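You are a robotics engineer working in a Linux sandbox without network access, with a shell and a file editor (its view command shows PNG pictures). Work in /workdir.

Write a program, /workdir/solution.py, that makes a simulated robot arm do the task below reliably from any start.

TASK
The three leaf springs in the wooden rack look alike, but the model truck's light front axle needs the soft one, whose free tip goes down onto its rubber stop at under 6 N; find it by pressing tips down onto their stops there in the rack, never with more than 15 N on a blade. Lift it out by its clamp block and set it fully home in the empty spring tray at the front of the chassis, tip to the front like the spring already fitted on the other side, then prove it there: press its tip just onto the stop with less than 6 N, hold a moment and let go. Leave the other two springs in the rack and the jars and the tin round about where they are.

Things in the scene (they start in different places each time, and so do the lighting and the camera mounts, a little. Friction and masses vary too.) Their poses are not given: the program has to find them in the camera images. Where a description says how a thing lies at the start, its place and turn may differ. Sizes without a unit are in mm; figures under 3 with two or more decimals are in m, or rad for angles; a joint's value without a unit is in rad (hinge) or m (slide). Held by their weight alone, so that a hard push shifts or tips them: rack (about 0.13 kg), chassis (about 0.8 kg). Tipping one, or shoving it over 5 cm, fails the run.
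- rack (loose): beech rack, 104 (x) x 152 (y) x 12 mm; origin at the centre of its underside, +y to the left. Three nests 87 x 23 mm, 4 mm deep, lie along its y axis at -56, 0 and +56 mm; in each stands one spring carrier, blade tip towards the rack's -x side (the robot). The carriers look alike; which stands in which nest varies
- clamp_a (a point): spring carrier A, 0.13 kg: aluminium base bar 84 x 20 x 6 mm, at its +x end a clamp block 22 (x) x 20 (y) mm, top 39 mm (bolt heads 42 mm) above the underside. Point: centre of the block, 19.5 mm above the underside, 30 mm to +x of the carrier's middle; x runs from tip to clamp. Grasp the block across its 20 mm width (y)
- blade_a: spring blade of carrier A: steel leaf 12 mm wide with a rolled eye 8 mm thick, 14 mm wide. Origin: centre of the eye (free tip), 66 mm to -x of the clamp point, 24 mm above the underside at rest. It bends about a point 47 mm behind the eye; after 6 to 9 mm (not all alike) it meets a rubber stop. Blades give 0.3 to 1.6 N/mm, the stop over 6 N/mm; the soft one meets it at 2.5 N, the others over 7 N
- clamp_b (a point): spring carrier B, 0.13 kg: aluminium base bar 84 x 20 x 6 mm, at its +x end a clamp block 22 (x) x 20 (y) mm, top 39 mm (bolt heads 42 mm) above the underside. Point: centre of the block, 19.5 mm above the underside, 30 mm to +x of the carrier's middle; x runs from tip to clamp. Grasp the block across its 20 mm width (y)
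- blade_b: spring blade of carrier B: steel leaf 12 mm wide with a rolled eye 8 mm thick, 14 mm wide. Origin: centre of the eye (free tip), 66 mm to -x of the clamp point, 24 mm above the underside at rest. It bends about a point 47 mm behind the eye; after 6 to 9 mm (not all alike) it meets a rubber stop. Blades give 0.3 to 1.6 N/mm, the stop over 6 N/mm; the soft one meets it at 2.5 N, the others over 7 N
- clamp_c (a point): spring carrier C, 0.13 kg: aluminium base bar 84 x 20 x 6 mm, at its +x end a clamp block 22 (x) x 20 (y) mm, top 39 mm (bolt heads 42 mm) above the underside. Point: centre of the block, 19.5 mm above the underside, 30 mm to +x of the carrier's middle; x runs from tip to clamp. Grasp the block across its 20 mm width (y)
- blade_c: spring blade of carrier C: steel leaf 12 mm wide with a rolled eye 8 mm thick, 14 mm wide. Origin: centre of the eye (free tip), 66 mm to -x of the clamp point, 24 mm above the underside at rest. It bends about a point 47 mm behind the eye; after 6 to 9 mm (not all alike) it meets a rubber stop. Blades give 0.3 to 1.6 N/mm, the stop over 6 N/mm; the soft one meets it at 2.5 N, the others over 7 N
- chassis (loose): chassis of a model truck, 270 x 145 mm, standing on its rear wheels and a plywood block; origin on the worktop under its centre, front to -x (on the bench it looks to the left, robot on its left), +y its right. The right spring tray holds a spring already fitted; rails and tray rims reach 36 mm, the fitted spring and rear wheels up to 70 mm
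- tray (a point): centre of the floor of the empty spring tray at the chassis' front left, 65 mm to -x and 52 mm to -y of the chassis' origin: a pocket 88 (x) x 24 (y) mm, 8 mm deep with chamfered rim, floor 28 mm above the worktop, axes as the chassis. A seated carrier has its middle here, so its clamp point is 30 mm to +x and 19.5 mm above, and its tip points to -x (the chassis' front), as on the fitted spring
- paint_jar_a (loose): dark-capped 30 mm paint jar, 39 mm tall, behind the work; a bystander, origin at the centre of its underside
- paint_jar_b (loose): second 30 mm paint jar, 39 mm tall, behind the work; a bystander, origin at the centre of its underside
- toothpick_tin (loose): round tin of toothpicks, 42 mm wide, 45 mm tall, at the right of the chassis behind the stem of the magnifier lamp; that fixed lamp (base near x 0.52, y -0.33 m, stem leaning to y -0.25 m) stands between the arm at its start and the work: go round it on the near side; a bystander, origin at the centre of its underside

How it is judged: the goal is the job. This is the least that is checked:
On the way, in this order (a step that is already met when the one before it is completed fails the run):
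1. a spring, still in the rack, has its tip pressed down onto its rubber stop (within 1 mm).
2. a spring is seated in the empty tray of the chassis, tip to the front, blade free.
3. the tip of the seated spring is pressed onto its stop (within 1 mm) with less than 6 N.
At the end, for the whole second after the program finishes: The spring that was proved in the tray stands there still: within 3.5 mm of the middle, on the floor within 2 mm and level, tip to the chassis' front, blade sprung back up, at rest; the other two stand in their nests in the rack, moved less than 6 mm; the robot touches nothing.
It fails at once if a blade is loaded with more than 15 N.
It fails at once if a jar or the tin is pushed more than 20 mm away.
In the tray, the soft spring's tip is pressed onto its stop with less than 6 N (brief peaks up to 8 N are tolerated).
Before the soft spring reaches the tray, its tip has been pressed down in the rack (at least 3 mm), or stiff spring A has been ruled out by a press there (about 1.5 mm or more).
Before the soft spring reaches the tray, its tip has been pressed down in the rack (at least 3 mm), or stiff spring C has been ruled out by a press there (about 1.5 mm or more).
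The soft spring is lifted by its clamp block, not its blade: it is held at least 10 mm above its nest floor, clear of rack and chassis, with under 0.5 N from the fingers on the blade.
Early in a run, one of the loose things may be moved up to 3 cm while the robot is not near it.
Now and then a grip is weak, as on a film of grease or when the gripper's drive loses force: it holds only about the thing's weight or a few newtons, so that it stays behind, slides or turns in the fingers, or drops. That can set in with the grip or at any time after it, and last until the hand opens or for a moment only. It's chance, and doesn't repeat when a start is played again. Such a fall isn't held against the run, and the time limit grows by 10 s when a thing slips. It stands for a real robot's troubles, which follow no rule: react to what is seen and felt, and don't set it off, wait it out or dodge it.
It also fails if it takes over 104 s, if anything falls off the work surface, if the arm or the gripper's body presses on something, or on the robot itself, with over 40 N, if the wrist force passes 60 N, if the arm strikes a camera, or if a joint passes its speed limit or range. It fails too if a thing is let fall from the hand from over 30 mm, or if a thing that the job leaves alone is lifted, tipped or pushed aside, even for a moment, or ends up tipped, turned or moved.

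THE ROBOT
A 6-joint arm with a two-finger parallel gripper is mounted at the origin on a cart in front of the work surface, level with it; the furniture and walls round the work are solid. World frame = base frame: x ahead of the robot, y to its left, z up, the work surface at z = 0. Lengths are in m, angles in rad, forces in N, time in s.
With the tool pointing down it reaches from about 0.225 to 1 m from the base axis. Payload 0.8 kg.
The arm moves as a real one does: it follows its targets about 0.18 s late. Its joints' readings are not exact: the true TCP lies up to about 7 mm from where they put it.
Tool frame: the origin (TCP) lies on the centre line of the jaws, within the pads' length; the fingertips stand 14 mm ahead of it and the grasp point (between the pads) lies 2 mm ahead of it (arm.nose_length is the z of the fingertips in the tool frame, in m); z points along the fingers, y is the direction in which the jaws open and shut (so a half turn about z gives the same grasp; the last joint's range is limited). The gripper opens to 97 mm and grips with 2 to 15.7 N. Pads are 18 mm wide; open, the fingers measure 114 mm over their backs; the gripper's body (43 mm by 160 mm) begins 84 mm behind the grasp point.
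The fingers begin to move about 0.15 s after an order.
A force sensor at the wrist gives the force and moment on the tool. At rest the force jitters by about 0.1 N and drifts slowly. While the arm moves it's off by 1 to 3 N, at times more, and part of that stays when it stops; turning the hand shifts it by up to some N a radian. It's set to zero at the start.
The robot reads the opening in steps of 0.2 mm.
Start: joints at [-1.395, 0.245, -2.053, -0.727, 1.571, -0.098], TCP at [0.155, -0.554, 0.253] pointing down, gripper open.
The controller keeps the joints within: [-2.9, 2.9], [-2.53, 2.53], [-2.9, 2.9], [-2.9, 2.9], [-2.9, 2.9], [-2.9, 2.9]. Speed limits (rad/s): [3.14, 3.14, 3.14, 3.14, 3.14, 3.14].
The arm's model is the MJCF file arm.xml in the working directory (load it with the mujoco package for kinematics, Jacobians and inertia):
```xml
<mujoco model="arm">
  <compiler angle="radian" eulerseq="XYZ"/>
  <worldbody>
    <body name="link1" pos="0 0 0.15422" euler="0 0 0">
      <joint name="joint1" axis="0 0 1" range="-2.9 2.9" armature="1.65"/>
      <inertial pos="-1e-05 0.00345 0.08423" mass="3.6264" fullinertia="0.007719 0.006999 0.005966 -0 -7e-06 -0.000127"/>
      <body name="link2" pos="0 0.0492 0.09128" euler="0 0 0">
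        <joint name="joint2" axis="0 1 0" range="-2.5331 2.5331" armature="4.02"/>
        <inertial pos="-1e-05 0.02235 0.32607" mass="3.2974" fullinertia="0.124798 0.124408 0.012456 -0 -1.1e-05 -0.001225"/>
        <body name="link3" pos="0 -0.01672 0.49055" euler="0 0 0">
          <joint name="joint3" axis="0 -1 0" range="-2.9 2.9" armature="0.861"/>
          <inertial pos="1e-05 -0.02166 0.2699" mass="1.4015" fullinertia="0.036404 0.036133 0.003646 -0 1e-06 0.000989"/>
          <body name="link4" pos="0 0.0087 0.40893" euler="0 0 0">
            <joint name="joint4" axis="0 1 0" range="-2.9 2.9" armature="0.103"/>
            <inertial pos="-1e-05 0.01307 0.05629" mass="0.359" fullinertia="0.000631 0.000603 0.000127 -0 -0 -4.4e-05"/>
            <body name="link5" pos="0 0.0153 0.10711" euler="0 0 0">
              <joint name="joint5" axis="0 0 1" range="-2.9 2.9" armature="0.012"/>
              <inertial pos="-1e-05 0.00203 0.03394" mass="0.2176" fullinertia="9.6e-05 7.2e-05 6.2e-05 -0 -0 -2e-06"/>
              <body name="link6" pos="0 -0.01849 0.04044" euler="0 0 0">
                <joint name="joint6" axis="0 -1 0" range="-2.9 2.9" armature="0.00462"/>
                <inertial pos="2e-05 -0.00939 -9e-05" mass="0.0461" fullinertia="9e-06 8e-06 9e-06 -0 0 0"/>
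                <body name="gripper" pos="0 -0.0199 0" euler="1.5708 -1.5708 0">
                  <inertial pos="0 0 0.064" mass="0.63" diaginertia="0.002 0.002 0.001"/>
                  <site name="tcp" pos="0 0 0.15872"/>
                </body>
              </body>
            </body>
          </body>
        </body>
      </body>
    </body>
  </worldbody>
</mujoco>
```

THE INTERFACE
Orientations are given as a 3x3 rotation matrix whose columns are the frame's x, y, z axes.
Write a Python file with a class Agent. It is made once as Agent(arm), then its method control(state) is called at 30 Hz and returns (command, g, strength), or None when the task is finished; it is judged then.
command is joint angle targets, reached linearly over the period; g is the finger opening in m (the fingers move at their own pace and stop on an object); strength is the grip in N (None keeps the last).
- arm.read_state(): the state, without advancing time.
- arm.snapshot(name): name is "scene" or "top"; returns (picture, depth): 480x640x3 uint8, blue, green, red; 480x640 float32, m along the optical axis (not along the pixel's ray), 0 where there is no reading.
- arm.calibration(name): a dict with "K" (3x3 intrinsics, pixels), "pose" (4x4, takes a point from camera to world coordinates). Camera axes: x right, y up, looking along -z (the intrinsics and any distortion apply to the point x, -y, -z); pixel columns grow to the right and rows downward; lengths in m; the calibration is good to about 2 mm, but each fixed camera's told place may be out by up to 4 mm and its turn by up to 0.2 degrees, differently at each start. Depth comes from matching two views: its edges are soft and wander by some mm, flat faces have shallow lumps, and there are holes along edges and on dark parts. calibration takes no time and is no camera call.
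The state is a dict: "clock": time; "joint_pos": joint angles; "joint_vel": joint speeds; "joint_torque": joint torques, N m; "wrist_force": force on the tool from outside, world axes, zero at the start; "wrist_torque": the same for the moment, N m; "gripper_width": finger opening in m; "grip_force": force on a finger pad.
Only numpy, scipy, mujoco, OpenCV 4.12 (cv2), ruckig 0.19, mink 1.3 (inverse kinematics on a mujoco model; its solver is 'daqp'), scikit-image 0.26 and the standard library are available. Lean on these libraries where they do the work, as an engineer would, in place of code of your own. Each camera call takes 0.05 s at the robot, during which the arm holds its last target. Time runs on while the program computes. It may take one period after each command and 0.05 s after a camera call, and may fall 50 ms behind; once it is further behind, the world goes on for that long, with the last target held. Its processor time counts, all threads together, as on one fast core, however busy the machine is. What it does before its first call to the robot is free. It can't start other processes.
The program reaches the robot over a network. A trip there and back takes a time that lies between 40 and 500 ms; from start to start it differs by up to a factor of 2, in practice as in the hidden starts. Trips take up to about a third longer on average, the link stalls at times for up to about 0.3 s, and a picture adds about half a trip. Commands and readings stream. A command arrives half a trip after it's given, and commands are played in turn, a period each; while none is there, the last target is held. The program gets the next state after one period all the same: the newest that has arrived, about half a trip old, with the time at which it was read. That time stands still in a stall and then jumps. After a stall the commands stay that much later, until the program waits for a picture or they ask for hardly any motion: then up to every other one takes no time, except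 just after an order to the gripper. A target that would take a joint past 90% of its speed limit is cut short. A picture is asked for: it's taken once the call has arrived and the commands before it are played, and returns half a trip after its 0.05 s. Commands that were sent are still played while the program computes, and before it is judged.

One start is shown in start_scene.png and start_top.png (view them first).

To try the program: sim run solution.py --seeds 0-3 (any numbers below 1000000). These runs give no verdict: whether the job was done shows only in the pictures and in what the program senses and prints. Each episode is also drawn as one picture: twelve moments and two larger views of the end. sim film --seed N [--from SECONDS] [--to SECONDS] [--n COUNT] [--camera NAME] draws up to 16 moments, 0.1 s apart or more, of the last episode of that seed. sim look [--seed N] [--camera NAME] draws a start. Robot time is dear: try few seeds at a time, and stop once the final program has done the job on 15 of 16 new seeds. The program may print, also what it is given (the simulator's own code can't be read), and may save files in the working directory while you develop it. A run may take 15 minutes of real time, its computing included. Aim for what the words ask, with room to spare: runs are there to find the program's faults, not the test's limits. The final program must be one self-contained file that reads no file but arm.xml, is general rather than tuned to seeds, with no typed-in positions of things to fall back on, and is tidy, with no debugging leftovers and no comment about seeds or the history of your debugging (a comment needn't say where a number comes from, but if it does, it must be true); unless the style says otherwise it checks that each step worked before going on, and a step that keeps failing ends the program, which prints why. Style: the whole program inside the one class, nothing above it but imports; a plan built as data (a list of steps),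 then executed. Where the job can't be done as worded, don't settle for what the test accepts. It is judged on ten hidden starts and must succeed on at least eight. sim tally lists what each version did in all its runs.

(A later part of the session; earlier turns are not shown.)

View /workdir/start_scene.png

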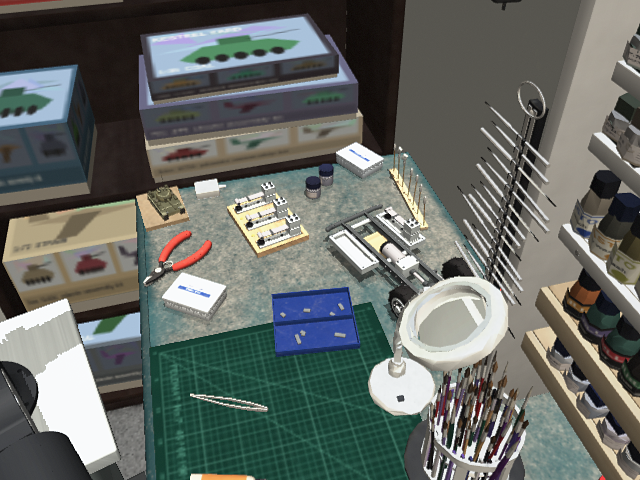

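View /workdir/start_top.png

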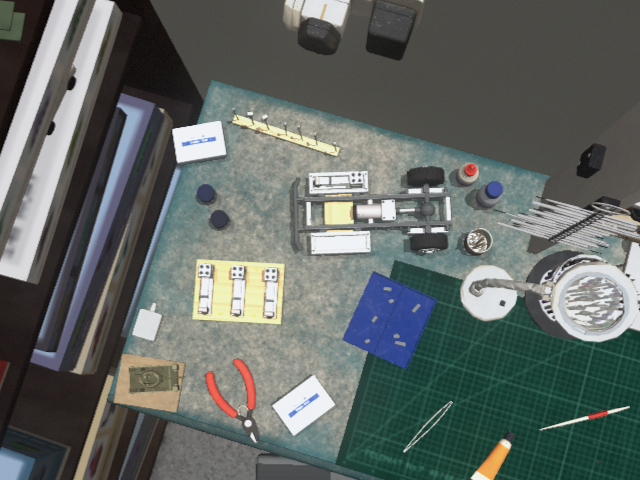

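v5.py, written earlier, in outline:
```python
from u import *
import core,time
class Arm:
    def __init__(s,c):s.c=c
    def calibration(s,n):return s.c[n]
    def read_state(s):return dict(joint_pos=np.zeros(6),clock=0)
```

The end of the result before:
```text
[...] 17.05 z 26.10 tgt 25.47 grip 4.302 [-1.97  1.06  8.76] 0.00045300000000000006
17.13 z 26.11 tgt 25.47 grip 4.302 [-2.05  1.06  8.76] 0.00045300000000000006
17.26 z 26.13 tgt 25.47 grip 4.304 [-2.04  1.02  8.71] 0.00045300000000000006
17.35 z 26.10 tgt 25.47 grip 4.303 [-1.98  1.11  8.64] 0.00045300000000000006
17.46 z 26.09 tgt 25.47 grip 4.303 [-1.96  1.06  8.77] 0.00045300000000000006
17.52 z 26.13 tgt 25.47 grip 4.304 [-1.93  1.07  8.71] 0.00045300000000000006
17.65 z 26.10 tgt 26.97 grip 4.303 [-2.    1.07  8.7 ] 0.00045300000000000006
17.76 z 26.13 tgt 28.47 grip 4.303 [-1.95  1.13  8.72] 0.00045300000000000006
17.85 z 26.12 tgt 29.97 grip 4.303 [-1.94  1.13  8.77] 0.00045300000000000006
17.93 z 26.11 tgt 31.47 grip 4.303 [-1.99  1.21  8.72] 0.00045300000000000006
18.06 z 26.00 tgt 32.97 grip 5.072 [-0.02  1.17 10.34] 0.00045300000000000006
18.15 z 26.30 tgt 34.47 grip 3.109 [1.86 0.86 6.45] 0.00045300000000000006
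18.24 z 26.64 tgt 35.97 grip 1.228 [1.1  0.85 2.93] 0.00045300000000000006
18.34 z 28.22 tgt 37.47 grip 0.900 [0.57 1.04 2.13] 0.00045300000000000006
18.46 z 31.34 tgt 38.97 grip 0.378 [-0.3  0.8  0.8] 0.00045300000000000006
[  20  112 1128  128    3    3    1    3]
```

```bash
cd /workdir; cat > exp.py <<'E'

    def force(self):
        return np.array(self.state["wrist_force"])

    def tare(self):
        readings = []
        for _ in range(5):
            yield
            readings.append(self.force())
        return np.mean(readings, axis=0)

    def sight_hand(self, turn=.012):
        yield from self.settle()
        v=self.look();h=self.hand();r,s=self.fit_plate(v,h,.016,turn);self.bias+=r-h;print('bias',self.bias*[1e3,1e3,1e3,57.3],s);return v

    def press(self, c, gap, creep, extra, hold):
        top = c[2] + .028
        down = np.array([0, 1., 0, -1, 0, 0])
        q = self.inverse(self.shifted(c, -.038, 0, .024))
        down *= 1e-3 / (self.forward(q) - self.forward(q + down * 1e-3))[2]
        yield from self.move(self.forward(q - down * (gap + .004)))
        yield from self.settle()
        zero = yield from self.tare()
        self.tag='press'
        curve=[];contact=None;rate=None;knee=None
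        while True:
            z=self.hand()[2];load=2*self.state["grip_force"]
            if load>.1:
                if contact is None: contact=z
                if contact-z<.0045:
                    curve.append((z,load))
                    if len(curve)>5 and contact-z>.002:
                        slope,b=np.polyfit(*np.array(curve).T,1);rate=-slope;contact=b/rate
                elif load-rate*(contact-z)>extra:
                    knee=z;break
            if max(load,(self.force()-zero)[2]-1.5)>10 or z<top-.02:break
            if contact is None: speed=.007
            else: speed=np.clip((self.travel-(contact-self.target()[2]))*4,creep,.005)
            if self.stale<2:self.joints=self.joints+down*speed*self.DT
            yield
        peak=0
        for i in range(int(hold*30)):
            peak=max(peak,2*self.state["grip_force"]);yield
        print('t %.1f contact %.1f rate %.2f travel %.2f load %.2f peak %.2f'%(self.state['clock'],(contact-top)*1e3,rate/1e3,(contact-z)*1e3,load,peak),knee is not None)
        self.joints=self.joints-down*[0,1,0,0,0,0]*.0006
        yield from self.wait(.25)
        for i in range(20):
            self.joints=self.joints-down*.015*self.DT;yield
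        self.tag=''
        self.bias[2]+=top-contact
        return knee is not None and rate*(contact-z)<5, contact-z

    def survey(self):
        yield from self.settle()
        v=self.look();r,s=self.search(v,self.RACK_VIEW,.025,np.radians(np.arange(-45,46,4)));r,s2=self.fit_rack(v,r);print('rack',r*1e3,s,s2)
        ch,s=self.search(v,self.CHASSIS_VIEW,.036,np.radians(np.arange(-135,-44,4)));ch,s2=self.fit_chassis(v,ch);print('chassis',ch*1e3,s,s2)
        self.look('scene')
        return v,r,ch

    def execute(self):
        self.travel=.0055
        yield from self.move([.33,-.08,.16,0.],.45,1.)
        v,r,ch=yield from self.survey()
        cs=[self.fit_bolts(v,self.shifted(r,0,y,.008))[0] for y in(-.056,0,.056)]
        gap=.008
        for c in cs:
            yield from self.move(self.shifted(c,-.038,0,.055));v=yield from self.sight_hand()
            c,s=self.fit_bolts(v,c)
            soft,travel=yield from self.press(c,gap,.0012,.5,.4);gap=.003
            yield from self.move(self.shifted(c,-.038,0,.055))
            if soft:break
        self.opening=.032
        v,r,ch=yield from self.survey()
        c,s=self.fit_bolts(v,c)
        tray=self.shifted(ch,-.065,-.052,.028)
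        yield from self.move(self.shifted(c,.03,0,.055));yield from self.sight_hand()
        yield from self.move(self.shifted(c,.03,0,.012),.1,.5);yield from self.settle()
        self.opening=0.;yield from self.wait(.8);yield from self.settle()
        self.look('scene');g=self.hand();print('grip',(g-self.shifted(c,.03,0,.012))*1e3,self.state['gripper_width'],self.state['grip_force'])
        yield from self.move(g+[0,0,.012,0],.05,.3);yield from self.settle();self.look('scene')
        yield from self.move(g+[0,0,.055,0],.15,.5)
        yield from self.move(self.shifted(tray,.03,0,.047),.25,.5);yield from self.sight_hand(0);self.look('scene')
        yield from self.move(self.shifted(tray,.03,0,.012+.012),.1,.5);yield from self.settle();z0=yield from self.tare();self.tag='press'
        while (self.force()-z0)[2]<4 and self.hand()[2]>.034:
            t=self.target();t[2]-=.007*self.DT*(self.stale<2);self.joints=self.inverse(t);yield
        yield from self.wait(.4);self.tag=''
        print('seat',(self.hand()-self.shifted(tray,.03,0,.012))*1e3,self.force()-z0)
        self.opening=.030;yield from self.wait(.7)
        yield from self.move(self.shifted(tray,.03,0,.055),.15,.5)
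        yield from self.move(self.shifted(tray,-.038,0,.055));self.opening=0
        v=yield from self.sight_hand(0);c,s=self.fit_bolts(v,tray);print('in tray',(c-tray)*1e3,s)
        self.travel=travel-.0007
        yield from self.press(c,.003,.0004,.9,1.2)
        yield from self.move(self.shifted(c,-.038,0,.07))
        yield from self.move([.40,-.05,.14,-1.])
        v,r,ch=yield from self.survey();tray=self.shifted(ch,-.065,-.052,.028);c,s=self.fit_bolts(v,tray);print('in tray',(c-tray)*1e3,s)
E
rm data/run_*; cat core.py exp.py dev_tail.py > dev.py; sim run dev.py --seeds 2-5; python pl.py data/run_*
```

View /workdir/pics/a.png

View /workdir/pics/b.png

```text
seed 2: ran (42.08 s, 0.56 s of it while the program computed)
  peaks (forces smoothed over 0.04 s; joint_speed as a share of its limit): {'wrist_N': 12.56, 'joint_speed': 0.5}
  printed:
    rack [482.48 139.08   0.   -67.74] 0.7770127058029175 0.9453125
    chassis [  699.17    10.23     0.   -1630.68] 0.5903933644294739 0.8492647058823529
    bias [ 6.81  2.94  0.   -0.12] 1.0
    t 11.8 contact -1.4 rate 0.32 travel 7.58 load 3.12 peak 5.60 True
    rack [482.76 139.29   0.   -66.69] 0.47135138511657715 0.60546875
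    chassis [  714.03    20.41     0.   -1628.74] 0.55083167552948 0.8455882352941176
    bias [ 6.62  2.96  1.38 -0.1 ] 1.0
    grip [0.52 0.01 0.34 0.24] 0.019932000000000002 15.614812150597572
    bias [ 6.95  2.75  1.38 -0.1 ] 1.0
    seat [ 0.23  0.11 -0.26  0.22] [-5.93 -0.89 12.33]
    bias [ 6.77  3.57  1.38 -0.1 ] 1.0
    in tray [1.94 2.29 0.   0.  ] 0.9779633005255896
    t 36.3 contact 6.0 rate 0.38 travel 7.22 load 3.65 peak 4.39 True
    rack [480.54 139.39   0.   -86.96] 0.76776522397995 0.953125
    chassis [  714.1     20.43     0.   -1628.84] 0.5441190600395203 0.8272058823529411
    in tray [1.28 1.33 0.   0.  ] 0.9418468926172376
    data/run_23475837.pkl
seed 3: ran (51.68 s, 0.53 s of it while the program computed)
  peaks (forces smoothed over 0.04 s; joint_speed as a share of its limit): {'wrist_N': 15.26, 'joint_speed': 0.48}
  printed:
    rack [537.78 116.84   0.   140.26] 0.7967524528503418 0.98828125
    chassis [  693.68    10.22     0.   -1720.23] 0.5407975316047668 0.875
    bias [ 3.45 -0.98  0.    0.04] 1.0
    t 11.7 contact -1.9 rate 1.42 travel 6.82 load 10.12 peak 11.34 False
    bias [ 3.08 -0.74  1.87 -0.03] 1.0
    t 19.7 contact -0.1 rate 0.33 travel 7.47 load 3.01 peak 5.23 True
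    rack [537.85 117.29   0.   134.74] 0.5481960773468018 0.515625
    chassis [  714.54     2.14     0.   -1719.2 ] 0.4858343005180359 0.7647058823529411
    bias [ 3.13 -0.43  1.98 -0.03] 1.0
    grip [-0.04  0.35  0.13  0.53] 0.019932000000000002 15.102196633815765
    bias [ 3.64 -0.65  1.98 -0.03] 1.0
    seat [ 0.87 -0.17  0.68 -0.4 ] [-6.38 -0.11 14.92]
    bias [ 3.26  0.02  1.98 -0.03] 1.0
    in tray [2.1 0.5 0.  0. ] 0.9642904709536085
    t 46.0 contact -0.9 rate 0.32 travel 7.61 load 3.45 peak 4.79 True
    rack [537.59 116.85   0.   140.68] 0.7891180515289307 0.99609375
    chassis [  714.68     2.09     0.   -1721.09] 0.4983488917350769 0.8051470588235294
    in tray [ 1.61 -0.04  0.    0.  ] 0.9704085953776532
    data/run_23484737.pkl
seed 4: ran (43.99 s, 0.53 s of it while the program computed)
  peaks (forces smoothed over 0.04 s; joint_speed as a share of its limit): {'wrist_N': 15.41, 'joint_speed': 0.5}
  printed:
    rack [ 526.14  123.22    0.   -267.84] 0.7013756036758423 1.0
    chassis [  678.22    22.15     0.   -1534.74] 0.5598711967468262 0.9080882352941176
    bias [ 0.33  3.06  0.   -0.33] 1.0
    t 11.8 contact -1.7 rate 0.32 travel 7.54 load 3.15 peak 5.23 True
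    rack [ 516.75  124.89    0.   -152.23] 0.47363942861557007 0.17578125
    chassis [  696.04    13.35     0.   -1535.32] 0.48752403259277344 0.9154411764705882
    bias [-0.26  2.92  1.7  -0.32] 1.0
    grip [ 0.1  -0.17  0.07  0.08] 0.019932000000000002 15.630509555339813
    bias [-0.97  2.58  1.7  -0.32] 1.0
    seat [ 1.33 -0.34 -0.77 -0.66] [-6.42  0.87 15.32]
    bias [-0.91  2.77  1.7  -0.32] 1.0
    in tray [2.56 1.29 0.   0.  ] 0.9727307976736067
    t 38.3 contact -1.0 rate 0.32 travel 7.64 load 3.41 peak 4.81 True
    rack [ 525.41  123.31    0.   -278.32] 0.8050378561019897 1.0
    chassis [  696.59    13.12     0.   -1540.45] 0.4799662232398987 0.9117647058823529
    in tray [1.76 1.25 0.   0.  ] 0.9775247772045548
    data/run_23477252.pkl
seed 5: ran (56.88 s, 0.31 s of it while the program computed)
  peaks (forces smoothed over 0.04 s; joint_speed as a share of its limit): {'wrist_N': 16.13, 'joint_speed': 0.44}
  printed:
    rack [500.76 120.87   0.   -62.04] 0.8406244516372681 1.0
    chassis [  673.82     1.66     0.   -1574.01] 0.6030564308166504 0.875
    bias [ 3.45  1.89  0.   -0.18] 1.0
    t 13.1 contact -1.5 rate 0.91 travel 8.74 load 8.63 peak 10.58 True
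    bias [ 3.32  2.21  1.54 -0.3 ] 1.0
    t 22.1 contact -0.1 rate 1.43 travel 6.80 load 10.15 peak 11.57 False
    bias [ 3.15  2.4   1.66 -0.28] 1.0
    t 30.7 contact -0.2 rate 0.33 travel 7.42 load 2.95 peak 5.31 True
    rack [ 660.15   74.9     0.   -761.85] 0.4672237038612366 0.109375
    chassis [  648.2     13.42     0.   -1573.27] 0.6164289712905884 0.8529411764705882
    bias [ 2.53  2.42  1.89 -0.19] 1.0
    grip [ 0.14 -0.34  0.07 -0.87] 0.019932000000000002 7.64642883092165
    bias [ 2.46  1.87  1.89 -0.19] 1.0
    seat [-0.24  0.18 -8.15  0.21] [ 0.02 -0.31  0.07]
    bias [ 1.83  1.91  1.89 -0.19] 1.0
    in tray [3.21 2.79 0.   0.  ] 0.35041377106988425
    Traceback (most recent call last):
      File "/workdir/dev.py", line 342, in control
        try: r=super().control(st)
               ~~~~~~~~~~~~~~~^^^^
      File "/workdir/dev.py", line 43, in control
        next(self.runner)
        ~~~~^^^^^^^^^^^^^
      File "/workdir/dev.py", line 328, in execute
        yield from self.press(c,.003,.0004,.9,1.2)
      File "/workdir/dev.py", line 279, in press
        print('t %.1f contact %.1f rate %.2f travel %.2f load %.2f peak %.2f'%(self.state['clock'],(contact-top)*1e3,rate/1e3,(contact-z)*1e3,load,peak),knee is not None)
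                                                                                                                     ~~~~^~~~
    TypeError: unsupported operand type(s) for /: 'NoneType' and 'float'
    
    data/run_23494137.pkl
seed 2 drawn, picture: /workdir/pics/film_14_2.png
seed 3 drawn, picture: /workdir/pics/film_14_3.png
seed 4 drawn, picture: /workdir/pics/film_14_4.png
seed 5 drawn, picture: /workdir/pics/film_14_5.png
4 run
```

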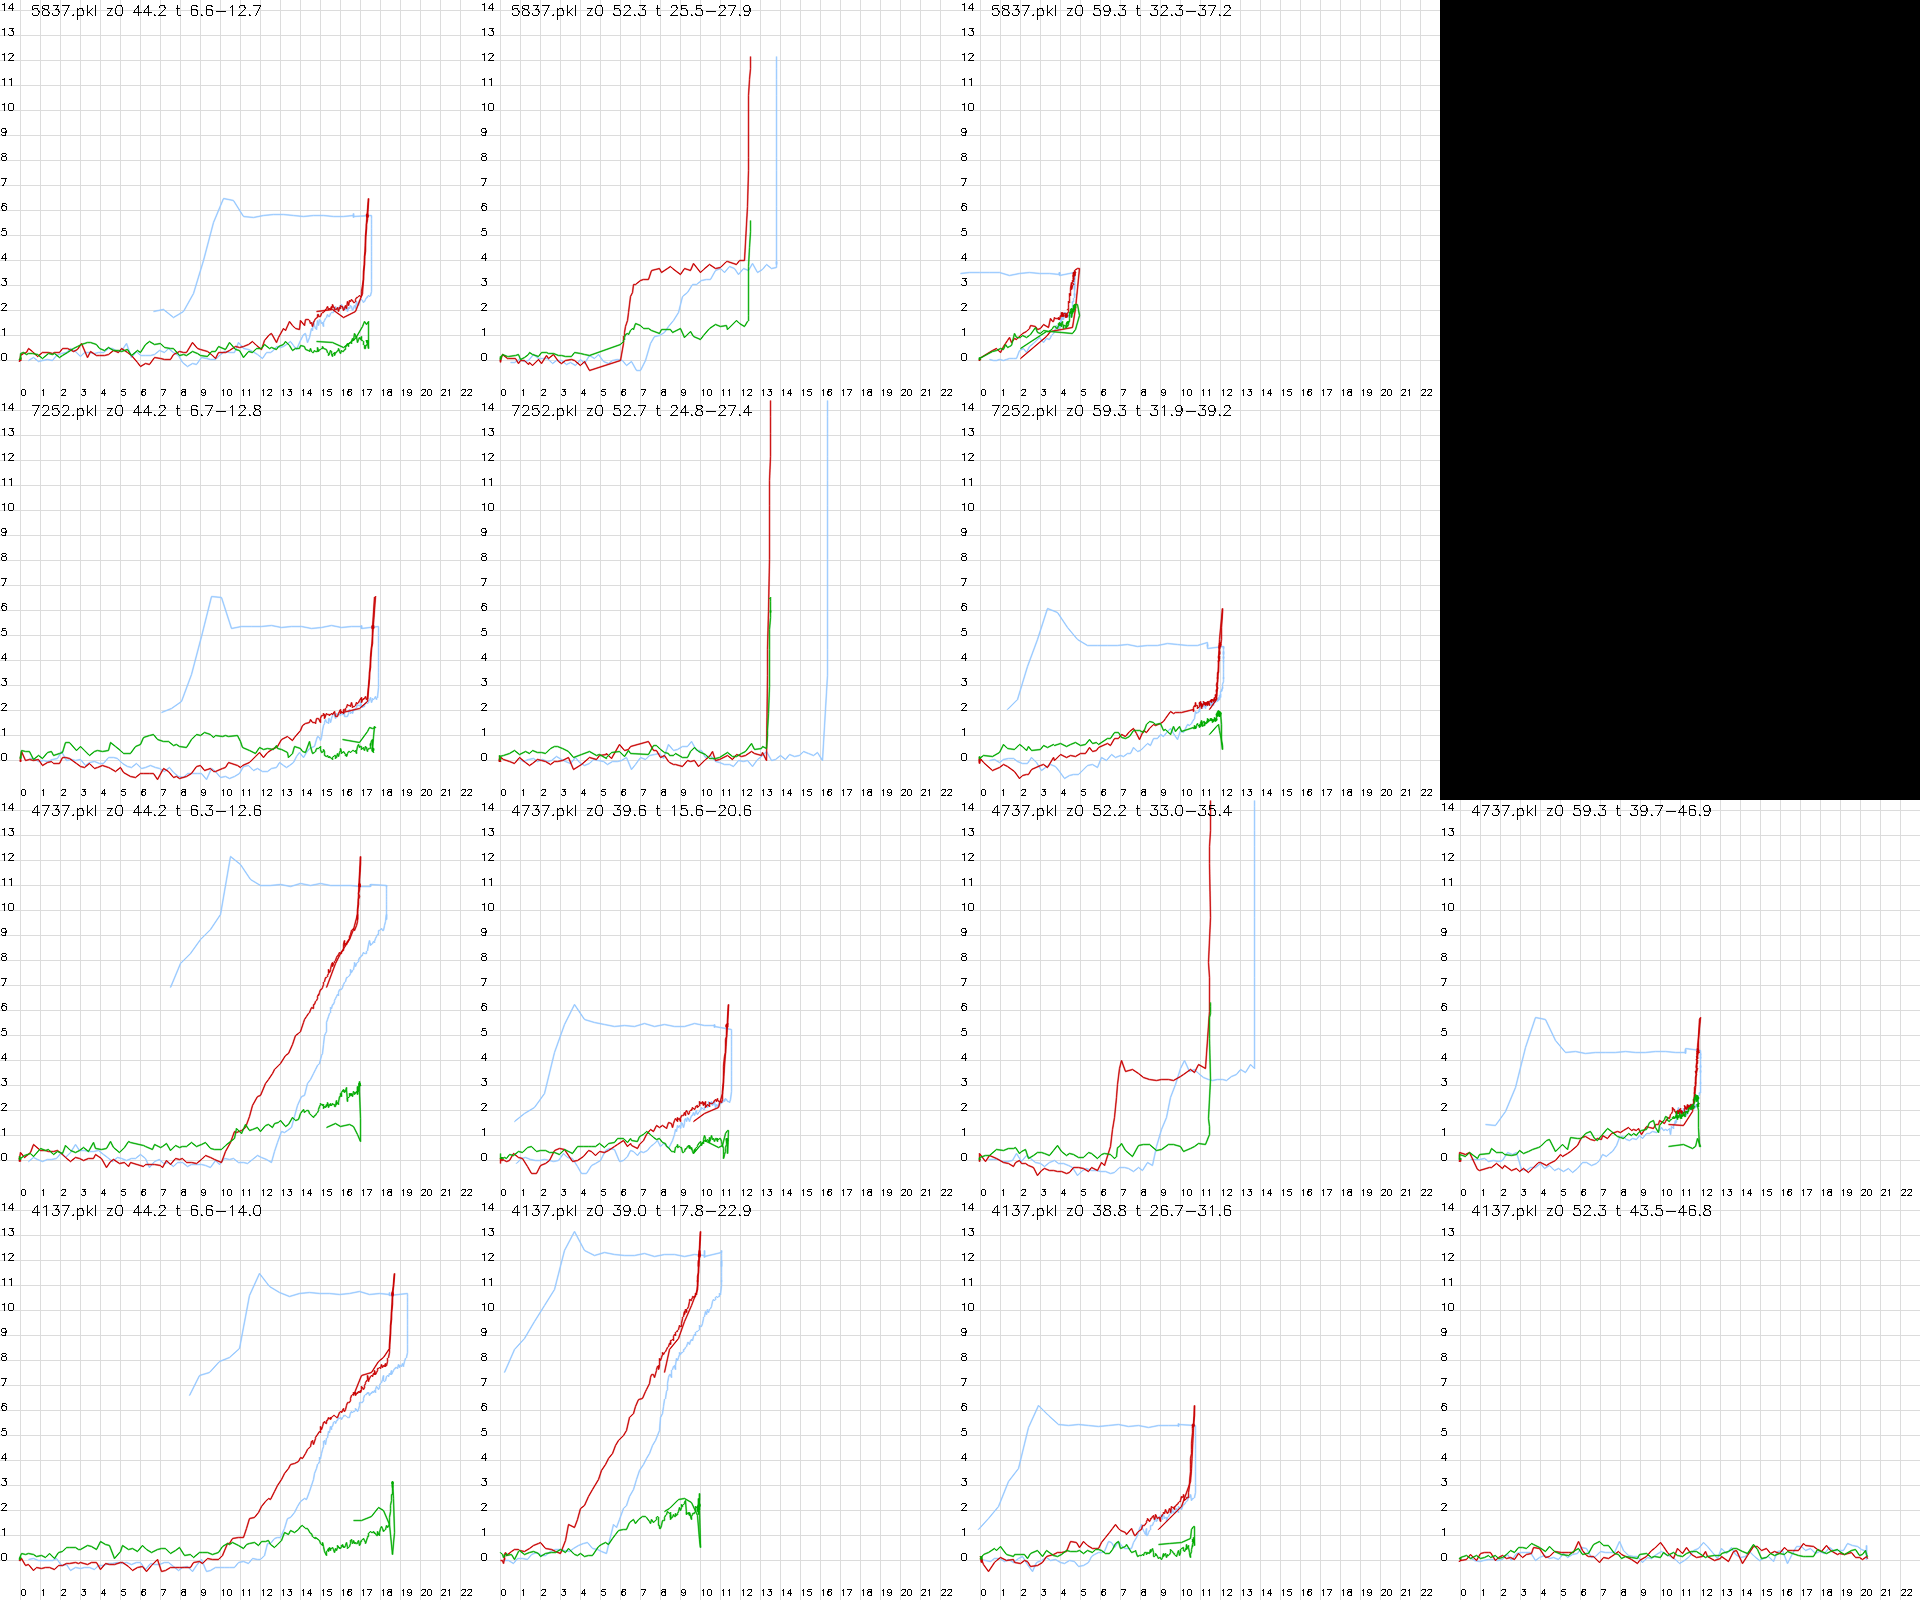

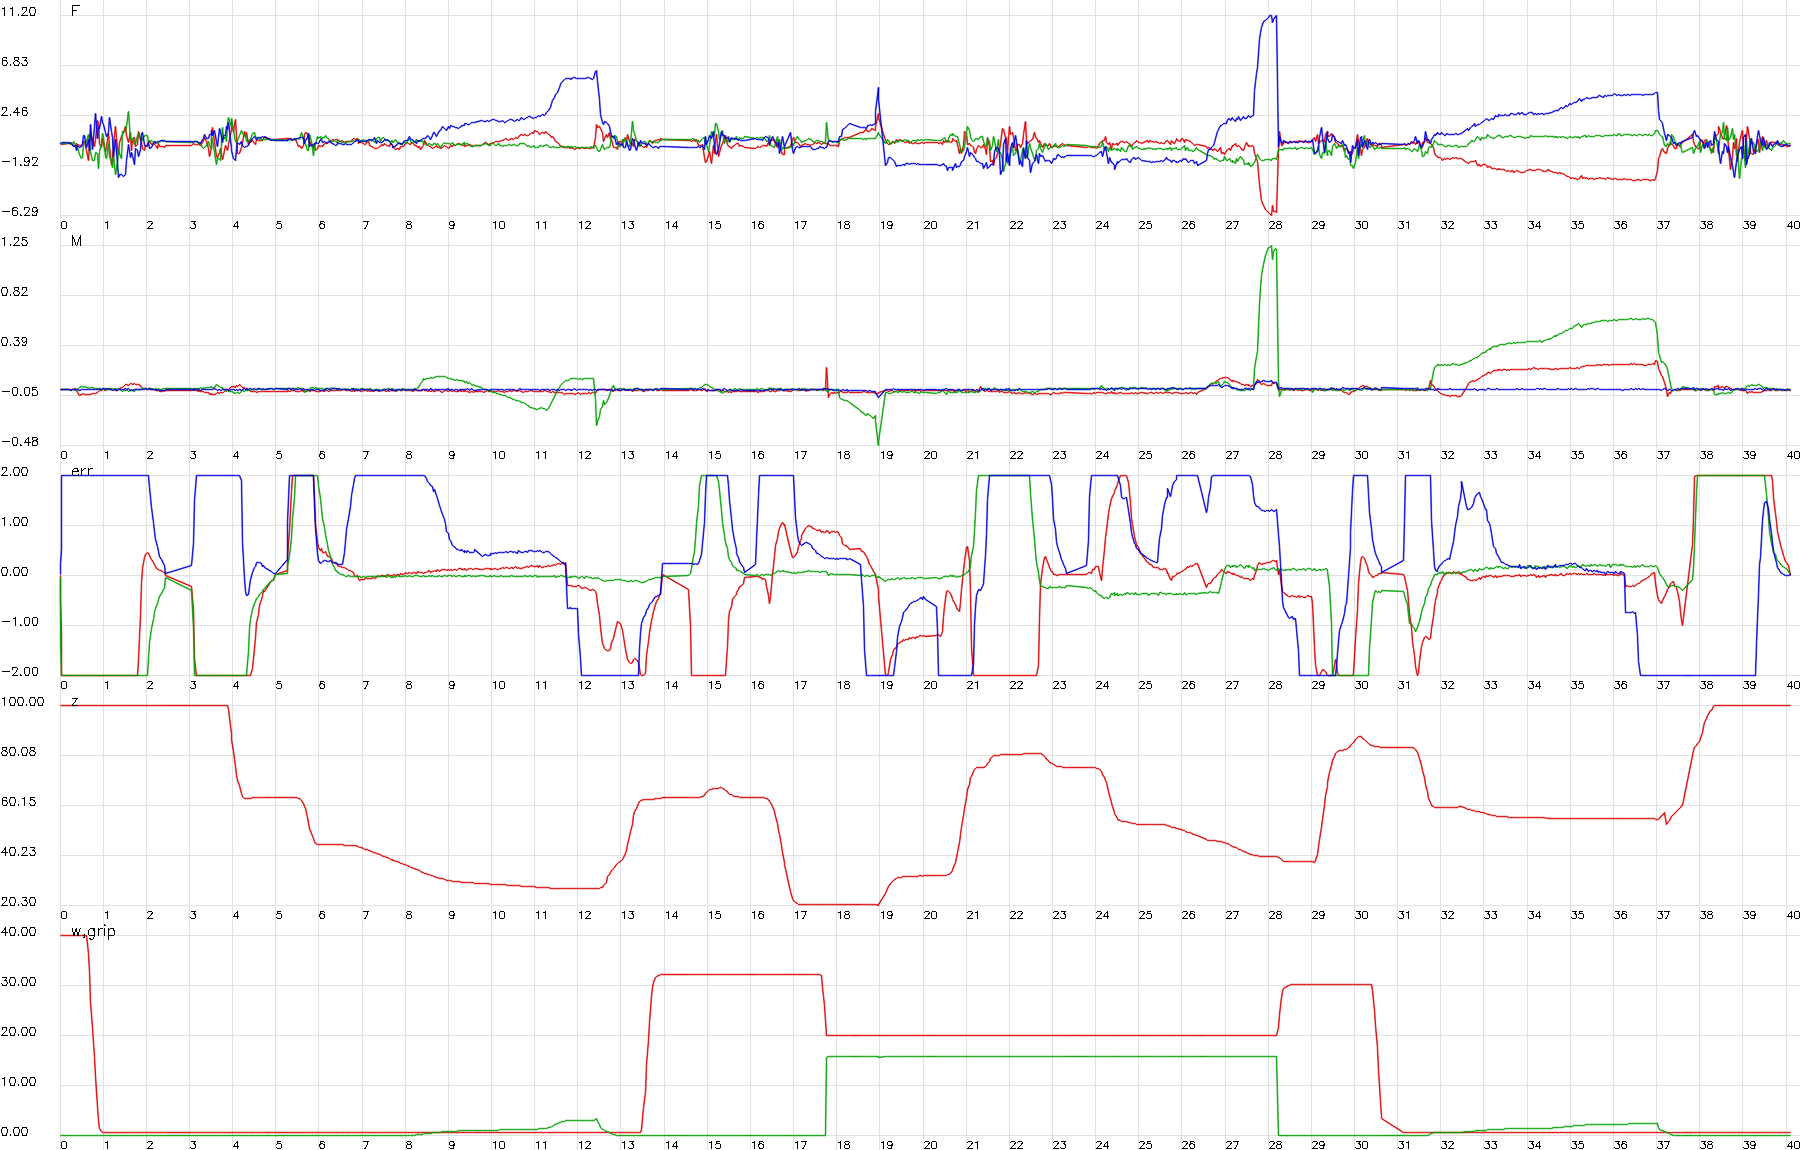

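```bash
cd /workdir; cat > v8.py <<'E'
from v5 import *
import sys
rows=[];rows2=[]
for f in sys.argv[1:]:
    d=pickle.load(open(f,'rb'));a=core.Agent(Arm(d['cal']));P=d['pics']
    held=[p for p in P if .0195<p['st']['gripper_width']<.0205 or p['t']>0 and False]
    i0=[i for i,p in enumerate(P) if p is held[0]][0];row=[]
    for p in P[i0:i0+5]:
        uv=a.project(p['hand'][:3],p['cam']);row.append(cv2.resize(cv2.getRectSubPix(p['im'],(95,95),tuple(np.round(uv-[10,0]))),None,fx=4,fy=4,interpolation=2))
    rows.append(np.hstack(row))
cv2.imwrite('pics/a.png',np.vstack(rows))
E
python v8.py data/run_*; sim film --seed 5 --from 34 --to 44 --n 12 --camera scene
```

View /workdir/pics/a.png

```text
picture: /workdir/pics/part_0_5.png
```

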